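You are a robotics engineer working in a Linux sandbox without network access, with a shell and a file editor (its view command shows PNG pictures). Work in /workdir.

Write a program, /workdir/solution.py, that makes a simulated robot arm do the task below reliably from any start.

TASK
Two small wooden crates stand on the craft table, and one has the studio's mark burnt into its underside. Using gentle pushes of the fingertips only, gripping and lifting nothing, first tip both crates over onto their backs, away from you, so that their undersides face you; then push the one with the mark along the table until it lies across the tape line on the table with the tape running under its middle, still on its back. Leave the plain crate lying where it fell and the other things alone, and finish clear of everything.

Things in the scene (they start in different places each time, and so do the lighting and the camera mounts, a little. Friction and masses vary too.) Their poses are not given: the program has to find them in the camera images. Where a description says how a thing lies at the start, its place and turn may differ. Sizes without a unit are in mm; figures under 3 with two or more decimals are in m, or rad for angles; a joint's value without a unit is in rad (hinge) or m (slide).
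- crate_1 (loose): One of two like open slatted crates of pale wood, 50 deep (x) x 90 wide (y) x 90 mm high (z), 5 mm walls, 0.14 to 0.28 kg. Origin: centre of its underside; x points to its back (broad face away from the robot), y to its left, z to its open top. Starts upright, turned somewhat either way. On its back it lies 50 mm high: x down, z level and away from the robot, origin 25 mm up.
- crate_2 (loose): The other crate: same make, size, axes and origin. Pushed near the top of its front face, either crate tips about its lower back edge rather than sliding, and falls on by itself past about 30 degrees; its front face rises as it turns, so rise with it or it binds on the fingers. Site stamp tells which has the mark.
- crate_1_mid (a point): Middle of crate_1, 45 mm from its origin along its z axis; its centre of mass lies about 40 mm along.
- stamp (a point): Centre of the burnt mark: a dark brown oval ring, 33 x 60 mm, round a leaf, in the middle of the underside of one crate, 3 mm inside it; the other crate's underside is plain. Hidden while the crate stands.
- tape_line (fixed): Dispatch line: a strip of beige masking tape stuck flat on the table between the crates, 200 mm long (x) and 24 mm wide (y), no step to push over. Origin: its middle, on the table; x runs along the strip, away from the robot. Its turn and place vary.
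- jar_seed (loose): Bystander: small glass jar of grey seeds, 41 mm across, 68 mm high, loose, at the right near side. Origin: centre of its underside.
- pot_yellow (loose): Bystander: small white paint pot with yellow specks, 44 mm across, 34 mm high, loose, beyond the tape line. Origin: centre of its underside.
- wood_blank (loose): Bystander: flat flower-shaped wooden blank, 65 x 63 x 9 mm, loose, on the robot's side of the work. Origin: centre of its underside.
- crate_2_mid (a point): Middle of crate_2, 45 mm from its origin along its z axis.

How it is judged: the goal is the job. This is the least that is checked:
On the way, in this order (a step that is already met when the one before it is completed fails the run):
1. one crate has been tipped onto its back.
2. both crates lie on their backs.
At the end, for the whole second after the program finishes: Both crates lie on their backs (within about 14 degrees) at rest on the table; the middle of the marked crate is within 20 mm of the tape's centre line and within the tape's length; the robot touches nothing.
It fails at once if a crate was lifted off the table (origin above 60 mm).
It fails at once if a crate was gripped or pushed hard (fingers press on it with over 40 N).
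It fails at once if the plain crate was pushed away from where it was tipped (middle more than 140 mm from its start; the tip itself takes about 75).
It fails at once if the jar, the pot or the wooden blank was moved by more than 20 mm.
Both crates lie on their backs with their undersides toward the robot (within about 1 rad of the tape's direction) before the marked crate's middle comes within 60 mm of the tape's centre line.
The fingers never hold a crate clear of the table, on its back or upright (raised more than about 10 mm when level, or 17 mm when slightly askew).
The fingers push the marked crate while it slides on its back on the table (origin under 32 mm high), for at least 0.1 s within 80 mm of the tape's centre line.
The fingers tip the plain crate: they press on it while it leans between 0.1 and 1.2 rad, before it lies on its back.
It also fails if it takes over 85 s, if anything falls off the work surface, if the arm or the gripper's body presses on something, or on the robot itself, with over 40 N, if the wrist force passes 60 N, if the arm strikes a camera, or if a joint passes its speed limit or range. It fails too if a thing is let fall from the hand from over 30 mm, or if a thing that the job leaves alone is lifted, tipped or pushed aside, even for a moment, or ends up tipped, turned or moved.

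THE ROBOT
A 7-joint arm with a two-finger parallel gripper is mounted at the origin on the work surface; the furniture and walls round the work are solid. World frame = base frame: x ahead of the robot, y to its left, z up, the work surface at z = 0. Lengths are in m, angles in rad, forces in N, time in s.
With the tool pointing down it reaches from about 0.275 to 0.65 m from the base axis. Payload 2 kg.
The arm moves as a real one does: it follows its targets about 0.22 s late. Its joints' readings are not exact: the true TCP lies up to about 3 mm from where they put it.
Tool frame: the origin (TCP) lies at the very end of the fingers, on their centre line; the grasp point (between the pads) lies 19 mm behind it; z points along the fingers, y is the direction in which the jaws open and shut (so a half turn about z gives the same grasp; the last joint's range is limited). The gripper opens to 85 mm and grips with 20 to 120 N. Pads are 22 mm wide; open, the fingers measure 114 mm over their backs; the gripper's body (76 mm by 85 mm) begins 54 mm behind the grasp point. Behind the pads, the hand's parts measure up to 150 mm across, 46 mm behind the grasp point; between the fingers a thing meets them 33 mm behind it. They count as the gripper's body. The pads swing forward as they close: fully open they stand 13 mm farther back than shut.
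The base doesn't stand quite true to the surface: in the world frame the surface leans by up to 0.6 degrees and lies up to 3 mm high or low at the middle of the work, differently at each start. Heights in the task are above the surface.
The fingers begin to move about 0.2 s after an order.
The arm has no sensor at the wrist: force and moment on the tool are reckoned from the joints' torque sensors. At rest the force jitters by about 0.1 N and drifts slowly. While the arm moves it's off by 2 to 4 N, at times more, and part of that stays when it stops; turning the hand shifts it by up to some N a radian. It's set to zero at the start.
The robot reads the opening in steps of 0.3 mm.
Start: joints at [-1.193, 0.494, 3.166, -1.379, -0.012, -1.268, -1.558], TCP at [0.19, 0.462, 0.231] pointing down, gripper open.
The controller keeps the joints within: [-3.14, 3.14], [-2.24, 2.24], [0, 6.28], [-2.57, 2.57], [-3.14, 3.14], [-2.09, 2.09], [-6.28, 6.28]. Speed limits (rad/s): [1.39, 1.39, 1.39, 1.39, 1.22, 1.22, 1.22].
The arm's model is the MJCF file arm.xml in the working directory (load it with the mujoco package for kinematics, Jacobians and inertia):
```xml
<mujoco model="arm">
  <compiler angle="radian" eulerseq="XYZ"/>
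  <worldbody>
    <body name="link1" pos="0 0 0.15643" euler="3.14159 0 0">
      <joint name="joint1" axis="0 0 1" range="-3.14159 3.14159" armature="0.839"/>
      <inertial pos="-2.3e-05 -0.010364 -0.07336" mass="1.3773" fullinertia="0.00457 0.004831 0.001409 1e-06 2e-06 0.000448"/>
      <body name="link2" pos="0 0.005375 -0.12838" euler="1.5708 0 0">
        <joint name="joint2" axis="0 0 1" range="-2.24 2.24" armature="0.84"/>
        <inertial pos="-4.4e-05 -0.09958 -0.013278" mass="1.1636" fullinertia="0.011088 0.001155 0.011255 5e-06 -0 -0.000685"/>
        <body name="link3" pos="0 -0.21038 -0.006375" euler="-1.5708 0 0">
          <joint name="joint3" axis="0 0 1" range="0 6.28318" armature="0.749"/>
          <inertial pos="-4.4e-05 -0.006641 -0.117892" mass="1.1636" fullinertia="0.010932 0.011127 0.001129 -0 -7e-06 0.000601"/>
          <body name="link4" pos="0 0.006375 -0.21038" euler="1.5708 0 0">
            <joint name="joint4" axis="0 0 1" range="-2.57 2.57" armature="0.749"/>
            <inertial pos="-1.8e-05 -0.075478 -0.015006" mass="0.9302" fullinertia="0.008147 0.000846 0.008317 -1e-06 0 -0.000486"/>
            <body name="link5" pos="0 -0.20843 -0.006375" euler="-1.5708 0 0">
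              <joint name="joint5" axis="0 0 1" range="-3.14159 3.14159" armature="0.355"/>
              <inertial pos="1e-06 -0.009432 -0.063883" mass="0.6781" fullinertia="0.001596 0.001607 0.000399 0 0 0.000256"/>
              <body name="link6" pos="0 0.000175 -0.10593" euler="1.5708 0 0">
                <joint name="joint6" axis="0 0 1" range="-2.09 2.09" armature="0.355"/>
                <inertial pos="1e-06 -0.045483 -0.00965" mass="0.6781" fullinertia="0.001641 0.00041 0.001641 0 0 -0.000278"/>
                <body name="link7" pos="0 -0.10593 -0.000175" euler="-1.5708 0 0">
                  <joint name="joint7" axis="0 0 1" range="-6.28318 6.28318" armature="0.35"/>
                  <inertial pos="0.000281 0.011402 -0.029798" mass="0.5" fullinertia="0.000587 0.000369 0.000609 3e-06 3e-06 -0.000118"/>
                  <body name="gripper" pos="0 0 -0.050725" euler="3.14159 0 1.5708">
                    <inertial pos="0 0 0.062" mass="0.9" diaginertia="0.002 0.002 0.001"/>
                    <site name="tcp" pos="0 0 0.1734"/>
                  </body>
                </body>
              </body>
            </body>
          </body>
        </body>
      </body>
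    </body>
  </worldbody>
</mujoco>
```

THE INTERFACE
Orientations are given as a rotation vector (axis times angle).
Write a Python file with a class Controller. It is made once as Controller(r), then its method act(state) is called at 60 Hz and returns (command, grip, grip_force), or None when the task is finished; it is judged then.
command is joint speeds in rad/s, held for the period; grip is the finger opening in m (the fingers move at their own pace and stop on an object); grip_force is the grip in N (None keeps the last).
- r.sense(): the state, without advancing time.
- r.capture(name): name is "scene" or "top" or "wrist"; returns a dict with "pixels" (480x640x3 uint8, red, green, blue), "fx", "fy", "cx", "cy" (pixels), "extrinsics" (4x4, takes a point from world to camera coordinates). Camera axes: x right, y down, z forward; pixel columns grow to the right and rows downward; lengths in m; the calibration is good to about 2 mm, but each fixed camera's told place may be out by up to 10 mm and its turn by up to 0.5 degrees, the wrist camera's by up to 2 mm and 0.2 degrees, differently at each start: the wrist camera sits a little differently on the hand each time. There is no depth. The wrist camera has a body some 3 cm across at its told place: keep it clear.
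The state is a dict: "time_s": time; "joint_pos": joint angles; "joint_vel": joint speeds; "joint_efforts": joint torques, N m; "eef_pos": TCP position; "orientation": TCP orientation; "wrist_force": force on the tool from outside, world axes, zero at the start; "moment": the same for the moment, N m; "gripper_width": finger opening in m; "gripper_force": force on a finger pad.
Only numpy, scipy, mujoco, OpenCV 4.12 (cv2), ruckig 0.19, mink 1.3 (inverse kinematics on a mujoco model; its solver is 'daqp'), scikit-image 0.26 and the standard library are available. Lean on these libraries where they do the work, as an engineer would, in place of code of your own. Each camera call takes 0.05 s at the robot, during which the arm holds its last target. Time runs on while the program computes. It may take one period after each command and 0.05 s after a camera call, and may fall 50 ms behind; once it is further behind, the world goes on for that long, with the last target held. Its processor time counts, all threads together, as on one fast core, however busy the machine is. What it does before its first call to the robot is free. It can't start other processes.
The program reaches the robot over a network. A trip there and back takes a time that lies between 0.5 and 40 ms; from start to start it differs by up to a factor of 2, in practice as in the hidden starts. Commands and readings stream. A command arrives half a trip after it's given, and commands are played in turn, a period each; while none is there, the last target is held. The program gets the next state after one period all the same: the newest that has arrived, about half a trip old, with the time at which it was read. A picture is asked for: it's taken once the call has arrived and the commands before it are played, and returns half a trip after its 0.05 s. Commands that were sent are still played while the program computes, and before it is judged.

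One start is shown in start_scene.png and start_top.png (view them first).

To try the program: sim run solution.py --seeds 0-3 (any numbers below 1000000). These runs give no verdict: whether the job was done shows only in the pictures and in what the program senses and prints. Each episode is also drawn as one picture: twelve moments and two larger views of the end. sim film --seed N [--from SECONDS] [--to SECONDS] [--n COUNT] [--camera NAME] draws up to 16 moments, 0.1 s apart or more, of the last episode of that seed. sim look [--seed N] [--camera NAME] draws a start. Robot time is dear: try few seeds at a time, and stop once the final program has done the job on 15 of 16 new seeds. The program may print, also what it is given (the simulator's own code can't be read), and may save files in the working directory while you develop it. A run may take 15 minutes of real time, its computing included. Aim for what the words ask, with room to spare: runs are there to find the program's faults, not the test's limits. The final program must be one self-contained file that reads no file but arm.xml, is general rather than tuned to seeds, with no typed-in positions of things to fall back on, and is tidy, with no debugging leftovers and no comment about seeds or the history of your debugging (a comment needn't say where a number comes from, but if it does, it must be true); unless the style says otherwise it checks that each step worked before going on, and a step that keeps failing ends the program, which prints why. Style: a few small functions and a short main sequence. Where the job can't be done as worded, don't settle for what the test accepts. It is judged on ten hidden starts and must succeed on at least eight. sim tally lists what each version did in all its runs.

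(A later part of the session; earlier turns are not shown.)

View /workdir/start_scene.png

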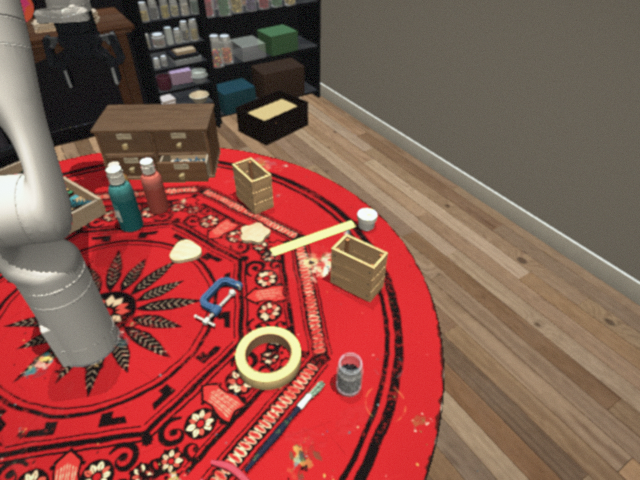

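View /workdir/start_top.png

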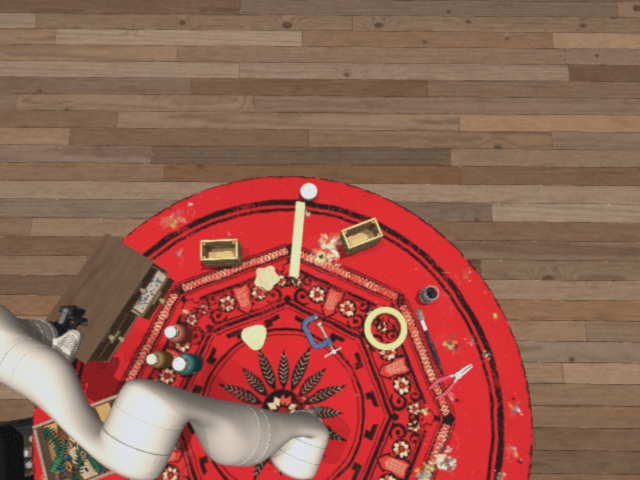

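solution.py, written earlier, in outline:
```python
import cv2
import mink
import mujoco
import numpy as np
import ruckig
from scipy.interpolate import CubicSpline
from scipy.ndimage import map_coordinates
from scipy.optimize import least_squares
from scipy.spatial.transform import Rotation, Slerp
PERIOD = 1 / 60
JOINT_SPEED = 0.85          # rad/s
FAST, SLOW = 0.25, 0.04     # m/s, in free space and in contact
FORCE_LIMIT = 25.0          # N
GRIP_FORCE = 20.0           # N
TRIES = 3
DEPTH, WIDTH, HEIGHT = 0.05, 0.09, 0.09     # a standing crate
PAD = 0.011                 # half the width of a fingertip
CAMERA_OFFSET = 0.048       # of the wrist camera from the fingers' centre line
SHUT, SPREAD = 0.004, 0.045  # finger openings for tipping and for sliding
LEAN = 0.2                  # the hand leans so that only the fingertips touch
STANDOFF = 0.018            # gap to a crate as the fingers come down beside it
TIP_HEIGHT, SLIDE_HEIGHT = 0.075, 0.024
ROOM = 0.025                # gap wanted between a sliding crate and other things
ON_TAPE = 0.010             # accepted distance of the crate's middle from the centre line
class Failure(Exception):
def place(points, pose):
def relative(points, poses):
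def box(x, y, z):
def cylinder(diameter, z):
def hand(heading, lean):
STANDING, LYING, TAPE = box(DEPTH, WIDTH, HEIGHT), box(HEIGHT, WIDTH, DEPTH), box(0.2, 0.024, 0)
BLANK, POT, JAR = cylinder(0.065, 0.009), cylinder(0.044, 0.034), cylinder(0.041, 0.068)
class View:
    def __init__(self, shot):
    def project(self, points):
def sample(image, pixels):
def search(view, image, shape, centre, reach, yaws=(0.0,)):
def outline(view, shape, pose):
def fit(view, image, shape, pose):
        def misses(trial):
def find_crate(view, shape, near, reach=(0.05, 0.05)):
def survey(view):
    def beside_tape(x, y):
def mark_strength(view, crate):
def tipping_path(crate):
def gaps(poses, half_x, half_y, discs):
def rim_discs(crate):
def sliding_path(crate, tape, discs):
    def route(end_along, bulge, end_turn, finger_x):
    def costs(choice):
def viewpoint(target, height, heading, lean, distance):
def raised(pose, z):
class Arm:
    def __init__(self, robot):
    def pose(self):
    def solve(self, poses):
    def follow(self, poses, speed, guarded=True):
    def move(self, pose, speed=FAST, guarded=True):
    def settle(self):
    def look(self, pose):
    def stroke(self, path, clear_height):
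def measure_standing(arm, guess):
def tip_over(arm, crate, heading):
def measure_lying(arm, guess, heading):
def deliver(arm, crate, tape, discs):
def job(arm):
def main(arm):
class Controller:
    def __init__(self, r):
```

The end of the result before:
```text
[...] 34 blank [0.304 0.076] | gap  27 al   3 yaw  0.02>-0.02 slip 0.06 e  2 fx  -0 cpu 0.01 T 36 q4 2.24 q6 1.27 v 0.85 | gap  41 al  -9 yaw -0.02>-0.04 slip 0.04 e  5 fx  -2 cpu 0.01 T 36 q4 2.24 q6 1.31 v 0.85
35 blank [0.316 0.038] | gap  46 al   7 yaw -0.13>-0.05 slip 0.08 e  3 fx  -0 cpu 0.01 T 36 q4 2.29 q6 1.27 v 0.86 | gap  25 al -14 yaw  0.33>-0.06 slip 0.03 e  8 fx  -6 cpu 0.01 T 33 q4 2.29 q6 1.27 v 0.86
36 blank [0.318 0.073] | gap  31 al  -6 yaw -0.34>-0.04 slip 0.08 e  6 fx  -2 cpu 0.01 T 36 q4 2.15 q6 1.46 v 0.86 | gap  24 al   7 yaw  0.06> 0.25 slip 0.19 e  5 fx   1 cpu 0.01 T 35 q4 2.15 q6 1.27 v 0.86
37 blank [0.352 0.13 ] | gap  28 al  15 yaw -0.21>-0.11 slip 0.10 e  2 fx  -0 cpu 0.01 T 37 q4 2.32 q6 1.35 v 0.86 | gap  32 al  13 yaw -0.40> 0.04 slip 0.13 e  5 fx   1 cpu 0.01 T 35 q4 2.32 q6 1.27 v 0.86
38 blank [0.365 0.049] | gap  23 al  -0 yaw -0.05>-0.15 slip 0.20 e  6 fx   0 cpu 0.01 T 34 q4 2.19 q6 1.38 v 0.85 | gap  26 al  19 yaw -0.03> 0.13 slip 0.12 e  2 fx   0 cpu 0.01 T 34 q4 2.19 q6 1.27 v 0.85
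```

```bash
cd /workdir; cat > dbg_tail.py <<'E'

# ---- debug tail
import pickle as _pk, time as _tm
np.set_printoptions(precision=4,suppress=True,linewidth=200)
_L={'shots':[],'trace':[],'fits':[]}; _id='%d'%(_tm.time()*10%1e7)
_vi=View.__init__
def _v(self,shot): _vi(self,shot); self.k=len(_L['shots']); _L['shots'].append(shot)
View.__init__=_v
_fit=fit
def fit(view,image,shape,pose):
    p,s=_fit(view,image,shape,pose); _L['fits'].append((view.k,shape,p)); print('fit',view.k,p,round(s,2),'t=%.1f'%_L.get('t',0)); return p,s
_ms=mark_strength
def mark_strength(v,c):
    m=_ms(v,c); print('mark %.3f'%m); return m
_sp=sliding_path
def sliding_path(c,t,d,*a):
    r=_sp(c,t,d,*a); _L['plan']=(c,t,d); print('plan',c,'tape',t,'end',r[1],'discs',d[:3,:2].ravel()); return r
_C=Controller
class Controller(_C):
    def act(self,st):
        _L['t']=st['time_s']
        o=_C.act(self,st)
        _L['trace'].append(np.r_[st['time_s'],st['joint_pos'],self.arm.target,st['eef_pos'],st['wrist_force'],st['gripper_width'],st['gripper_force']])
        if o is None:
            _L['shots'].append(self.arm.robot.capture('scene')); _L['shots'].append(self.arm.robot.capture('top'))
            _pk.dump(_L,open('d/r_%s.pkl'%_id,'wb')); print('log',_id)
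        return o
E
cat > show.py <<'E'
import sys,pickle,glob
from solution import *
def ov(L,k):
    s=L['shots'][k]; im=s['pixels'][...,::-1].copy(); v=View(s)
    for j,sh,p in L['fits']:
        if j==k: cv2.polylines(im,[cv2.convexHull(np.round(v.project(place(sh,p))*16).astype(np.int32))],True,(255,255,0),1,cv2.LINE_AA,4)
    if 'plan' in L and k>4:
        c,t,d=L['plan']
        cv2.polylines(im,[cv2.convexHull(np.round(v.project(place(TAPE,t))*16).astype(np.int32))],True,(255,0,0),1,cv2.LINE_AA,4)
        for q,sh in zip(d,(BLANK,POT,JAR)): cv2.polylines(im,[cv2.convexHull(np.round(v.project(place(sh,[*q[:2],0]))*16).astype(np.int32))],True,(0,255,0),1,cv2.LINE_AA,4)
    return im
if __name__=='__main__':
    L=pickle.load(open(f'd/r_{sys.argv[1]}.pkl' if len(sys.argv)>1 else sorted(glob.glob('d/r_*'))[-1],'rb'))
    ims=[ov(L,k) for k in range(1,len(L['shots'])-1)]
    while len(ims)%3: ims.append(0*ims[0])
    cv2.imwrite('m.png',np.vstack([np.hstack(ims[i:i+3]) for i in range(0,len(ims),3)]))
E
cat solution.py dbg_tail.py > dbg.py; sim run dbg.py --seeds 1; python show.py
```

View /workdir/m.png

```text
seed 1: ran (40.41 s)
  peaks (forces smoothed over 0.04 s; joint_speed as a share of its limit): {'wrist_N': 1.21, 'joint_speed': 0.7}
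  printed:
    fit 0 [ 0.4564  0.0602 -0.0554] 0.94 t=0.0
    fit 0 [0.4218 0.2602 0.123 ] 1.0 t=0.0
    fit 0 [ 0.4066 -0.2132  0.0841] 1.0 t=0.0
    fit 1 [0.429  0.2446 0.1393] 1.0 t=2.2
    fit 2 [0.4997 0.2529 0.1325] 0.94 t=10.9
    mark 0.000
    fit 3 [ 0.4126 -0.2265  0.0764] 1.0 t=14.5
    fit 4 [ 0.4835 -0.2214  0.0704] 0.82 t=22.9
    mark 0.564
    fit 5 [ 0.4835 -0.2196  0.0743] 1.0 t=25.0
    plan [ 0.4835 -0.2196  0.0743] tape [ 0.463   0.0458 -0.0554] end [ 0.463   0.0458 -0.0325] discs [ 0.3331  0.0999  0.5728  0.0332  0.3312 -0.2936]
    fit 6 [ 0.4628  0.0441 -0.0304] 0.82 t=38.6
    Done: the marked crate lies 2 mm from the tape's centre line.
    log 2141375
seed 1 drawn, picture: /workdir/pics/film_2_1.png
1 run
```

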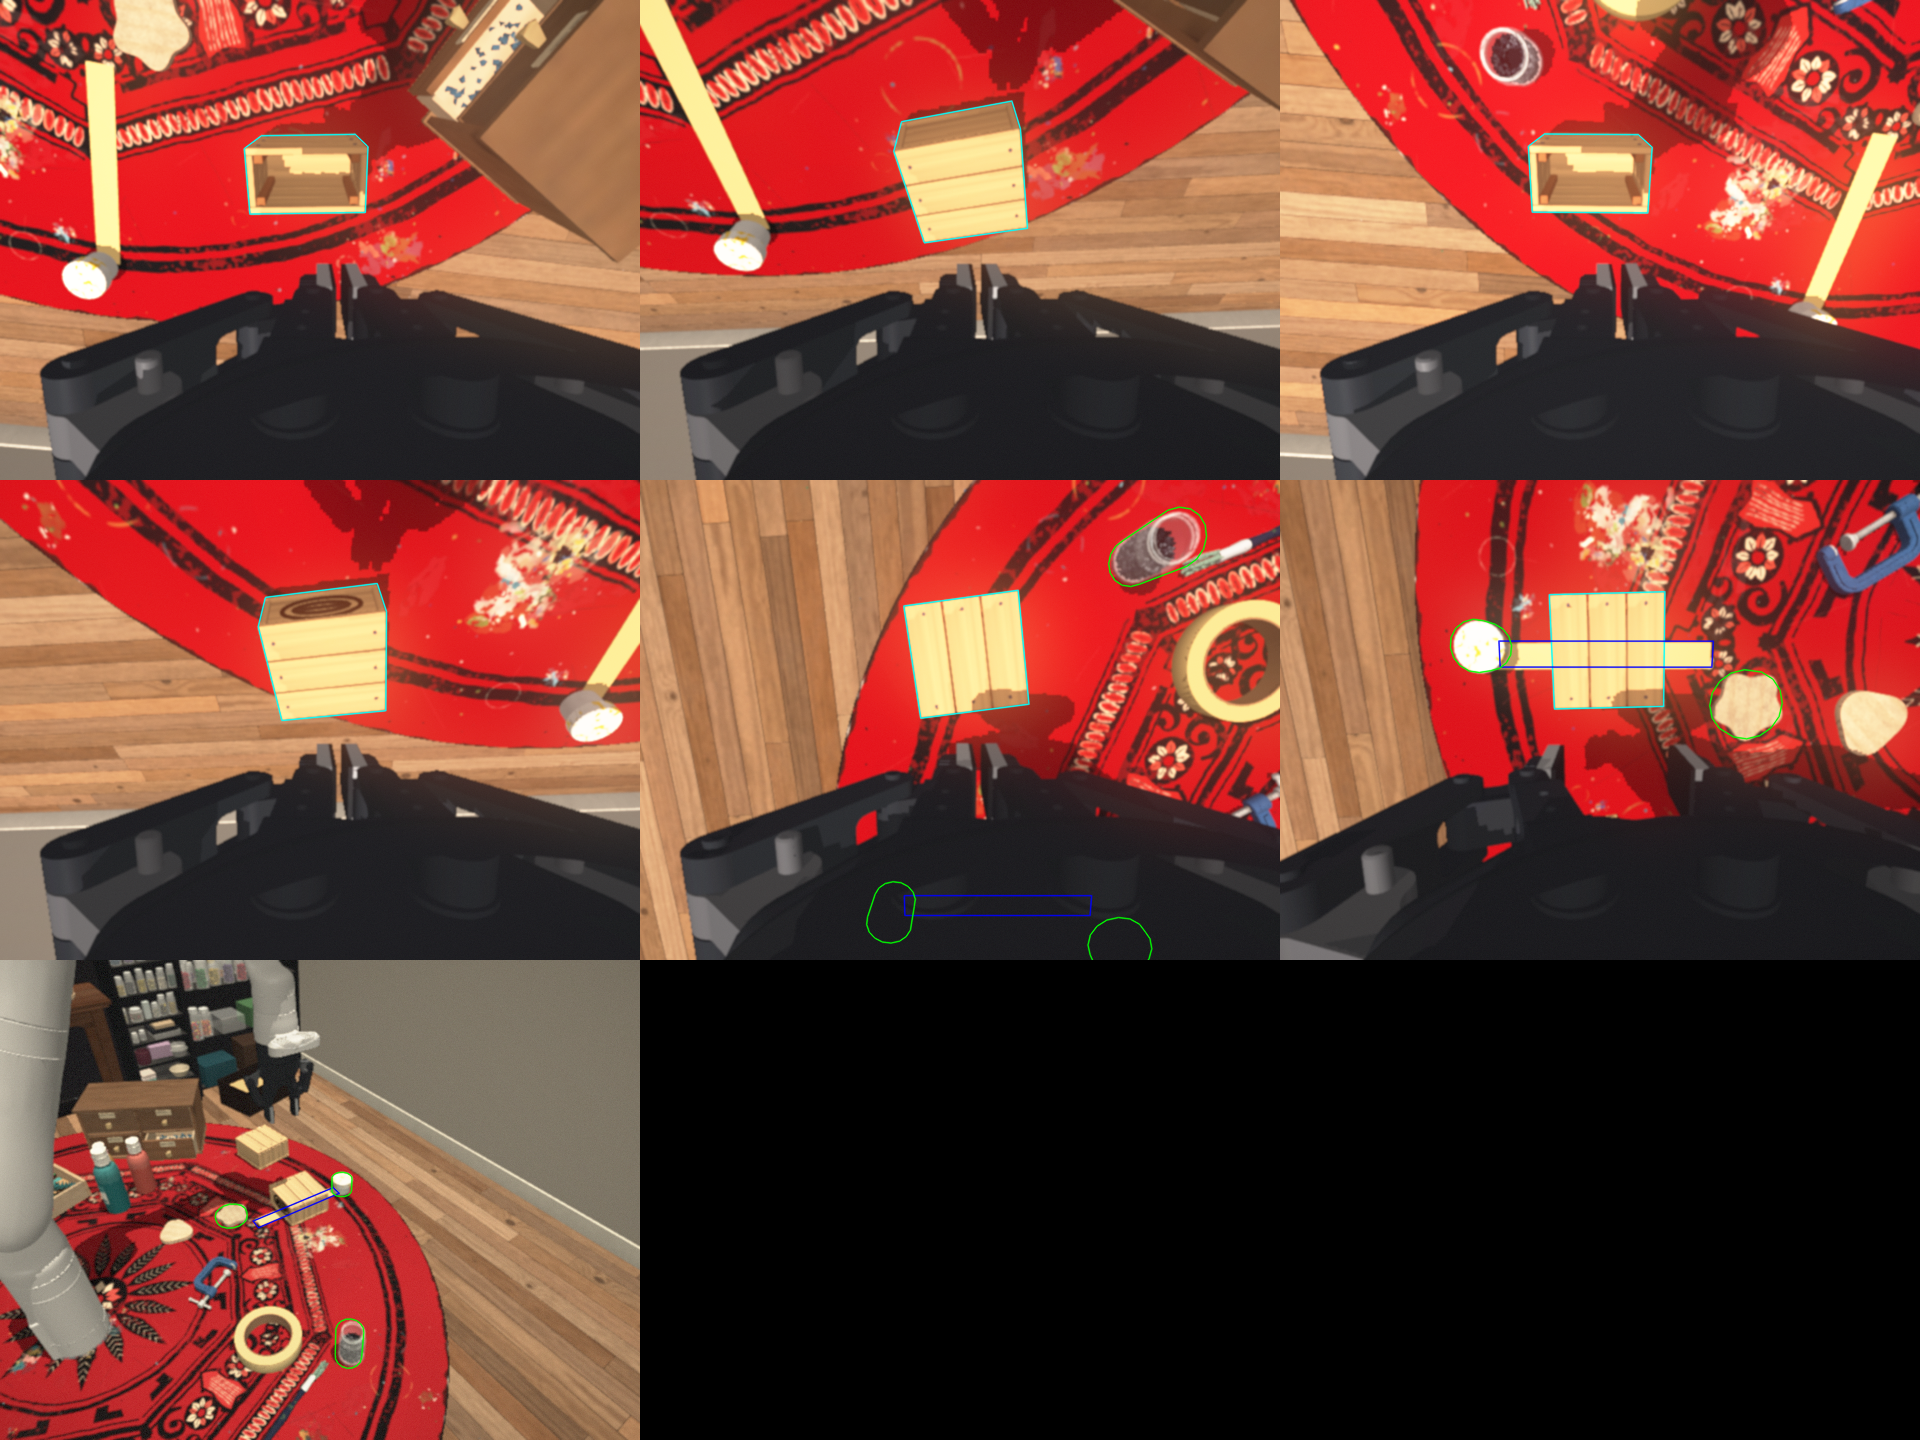

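```bash
cd /workdir; sim film --seed 1 --from 17 --to 21.5 --n 12; python - <<'E'
from show import *
np.set_printoptions(precision=3,suppress=True,linewidth=200)
L=pickle.load(open(sorted(glob.glob('d/r_*'))[-1],'rb'))
T=np.array(L['trace']); print(np.abs(T[-1,1:8]-T[-1,8:15]), np.linalg.norm(T[:,18:21],axis=1).max(), np.sort(np.diff(T[:,0]))[-10:])
P=pickle.load(open(glob.glob('d/p0*')[0],'rb'))
cv2.imwrite('m.png',np.hstack([cv2.resize(P['top']['pixels'][200:400,30:280,::-1],None,fx=4,fy=4,interpolation=cv2.INTER_CUBIC),cv2.resize(P['scene']['pixels'][70:270,50:300,::-1],None,fx=4,fy=4,interpolation=cv2.INTER_CUBIC)]))
E
```

View /workdir/m.png

```text
picture: /workdir/pics/part_0_1.png
[0. 0. 0. 0. 0. 0. 0.] 6.844405333959393 [0.017 0.017 0.017 0.075 0.083 0.083 0.083 0.092 0.092 0.092]
```

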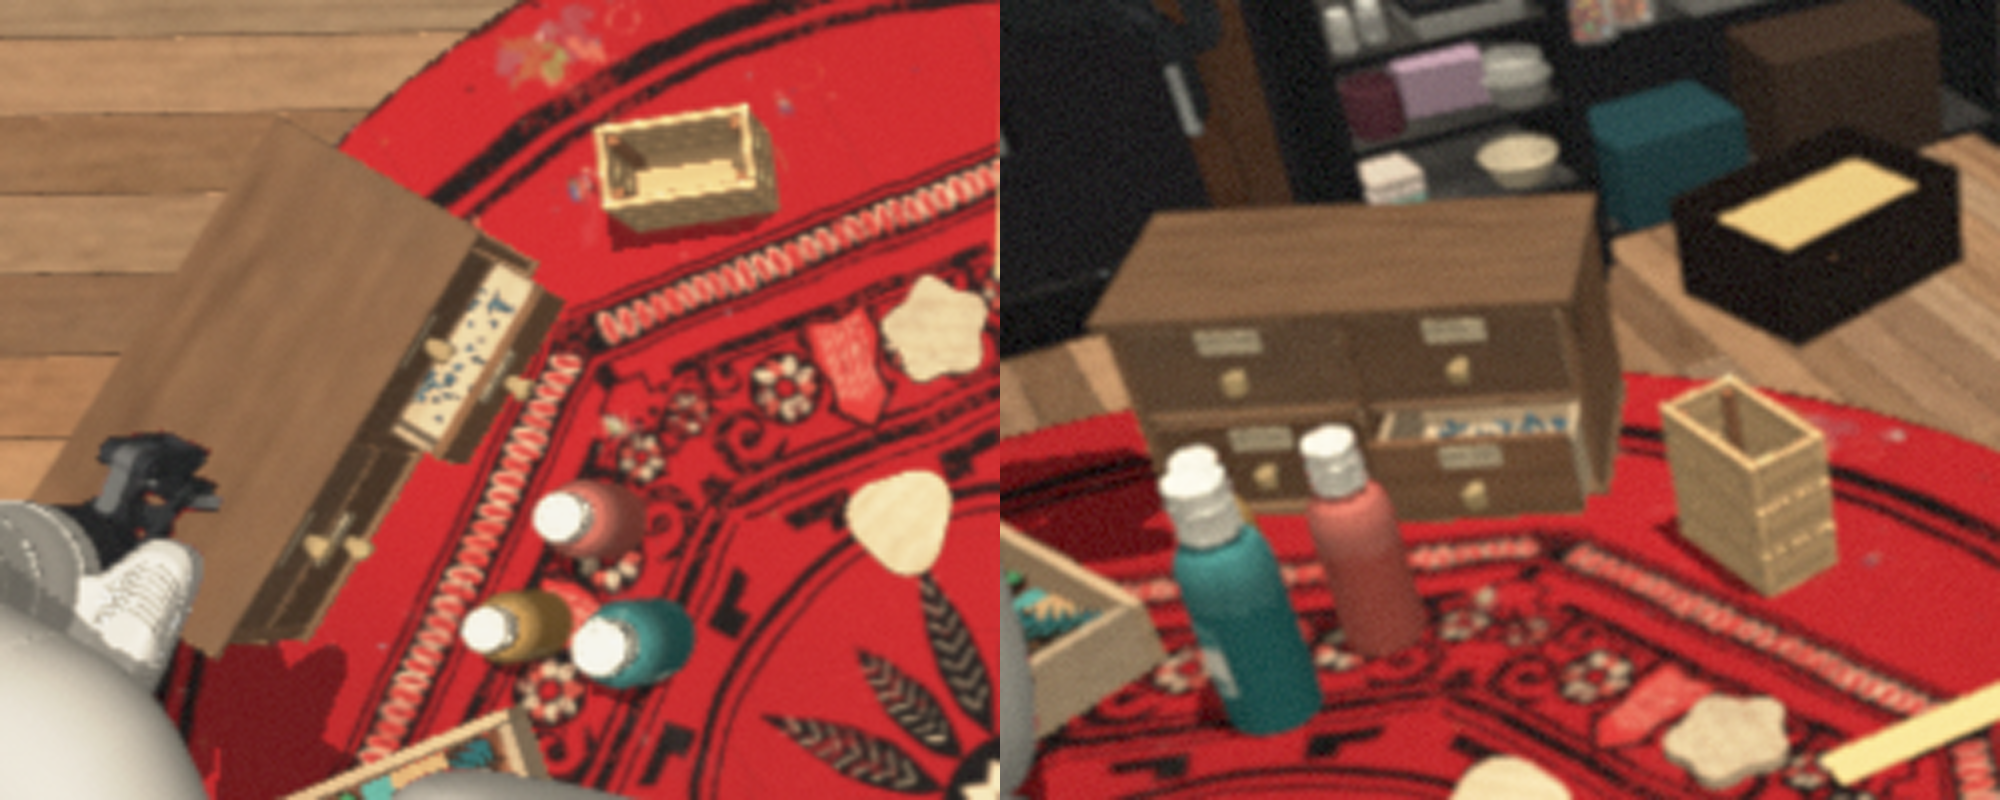

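```bash
cd /workdir; python - <<'E'
from show import *
np.set_printoptions(precision=3,suppress=True,linewidth=200)
P=pickle.load(open(glob.glob('d/p0*')[0],'rb'))
a,b=View(P['top']),View(P['scene'])
for n,p,q in (('front corner',(478,230),(1565,305)),('back corner',(280,115),(1595,197)),('near front',(215,655),(1085,325)),('pink',(560,517),(1328,437)),('teal',(600,650),(1192,460)),('drawer',(548,300),(1572,440))):
    X=cv2.triangulatePoints(a.matrix,b.matrix,np.array([[p[0]/4+30],[p[1]/4+200]]),np.array([[(q[0]-1000)/4+50],[q[1]/4+70]])); print(n,(X[:3]/X[3]).ravel())
E
```

View /workdir/pics/part_0_1.png

```text
front corner [0.378 0.359 0.129]
back corner [0.447 0.472 0.131]
near front [0.148 0.491 0.134]
pink [0.22  0.309 0.125]
teal [0.15  0.278 0.155]
drawer [0.351 0.336 0.057]
```

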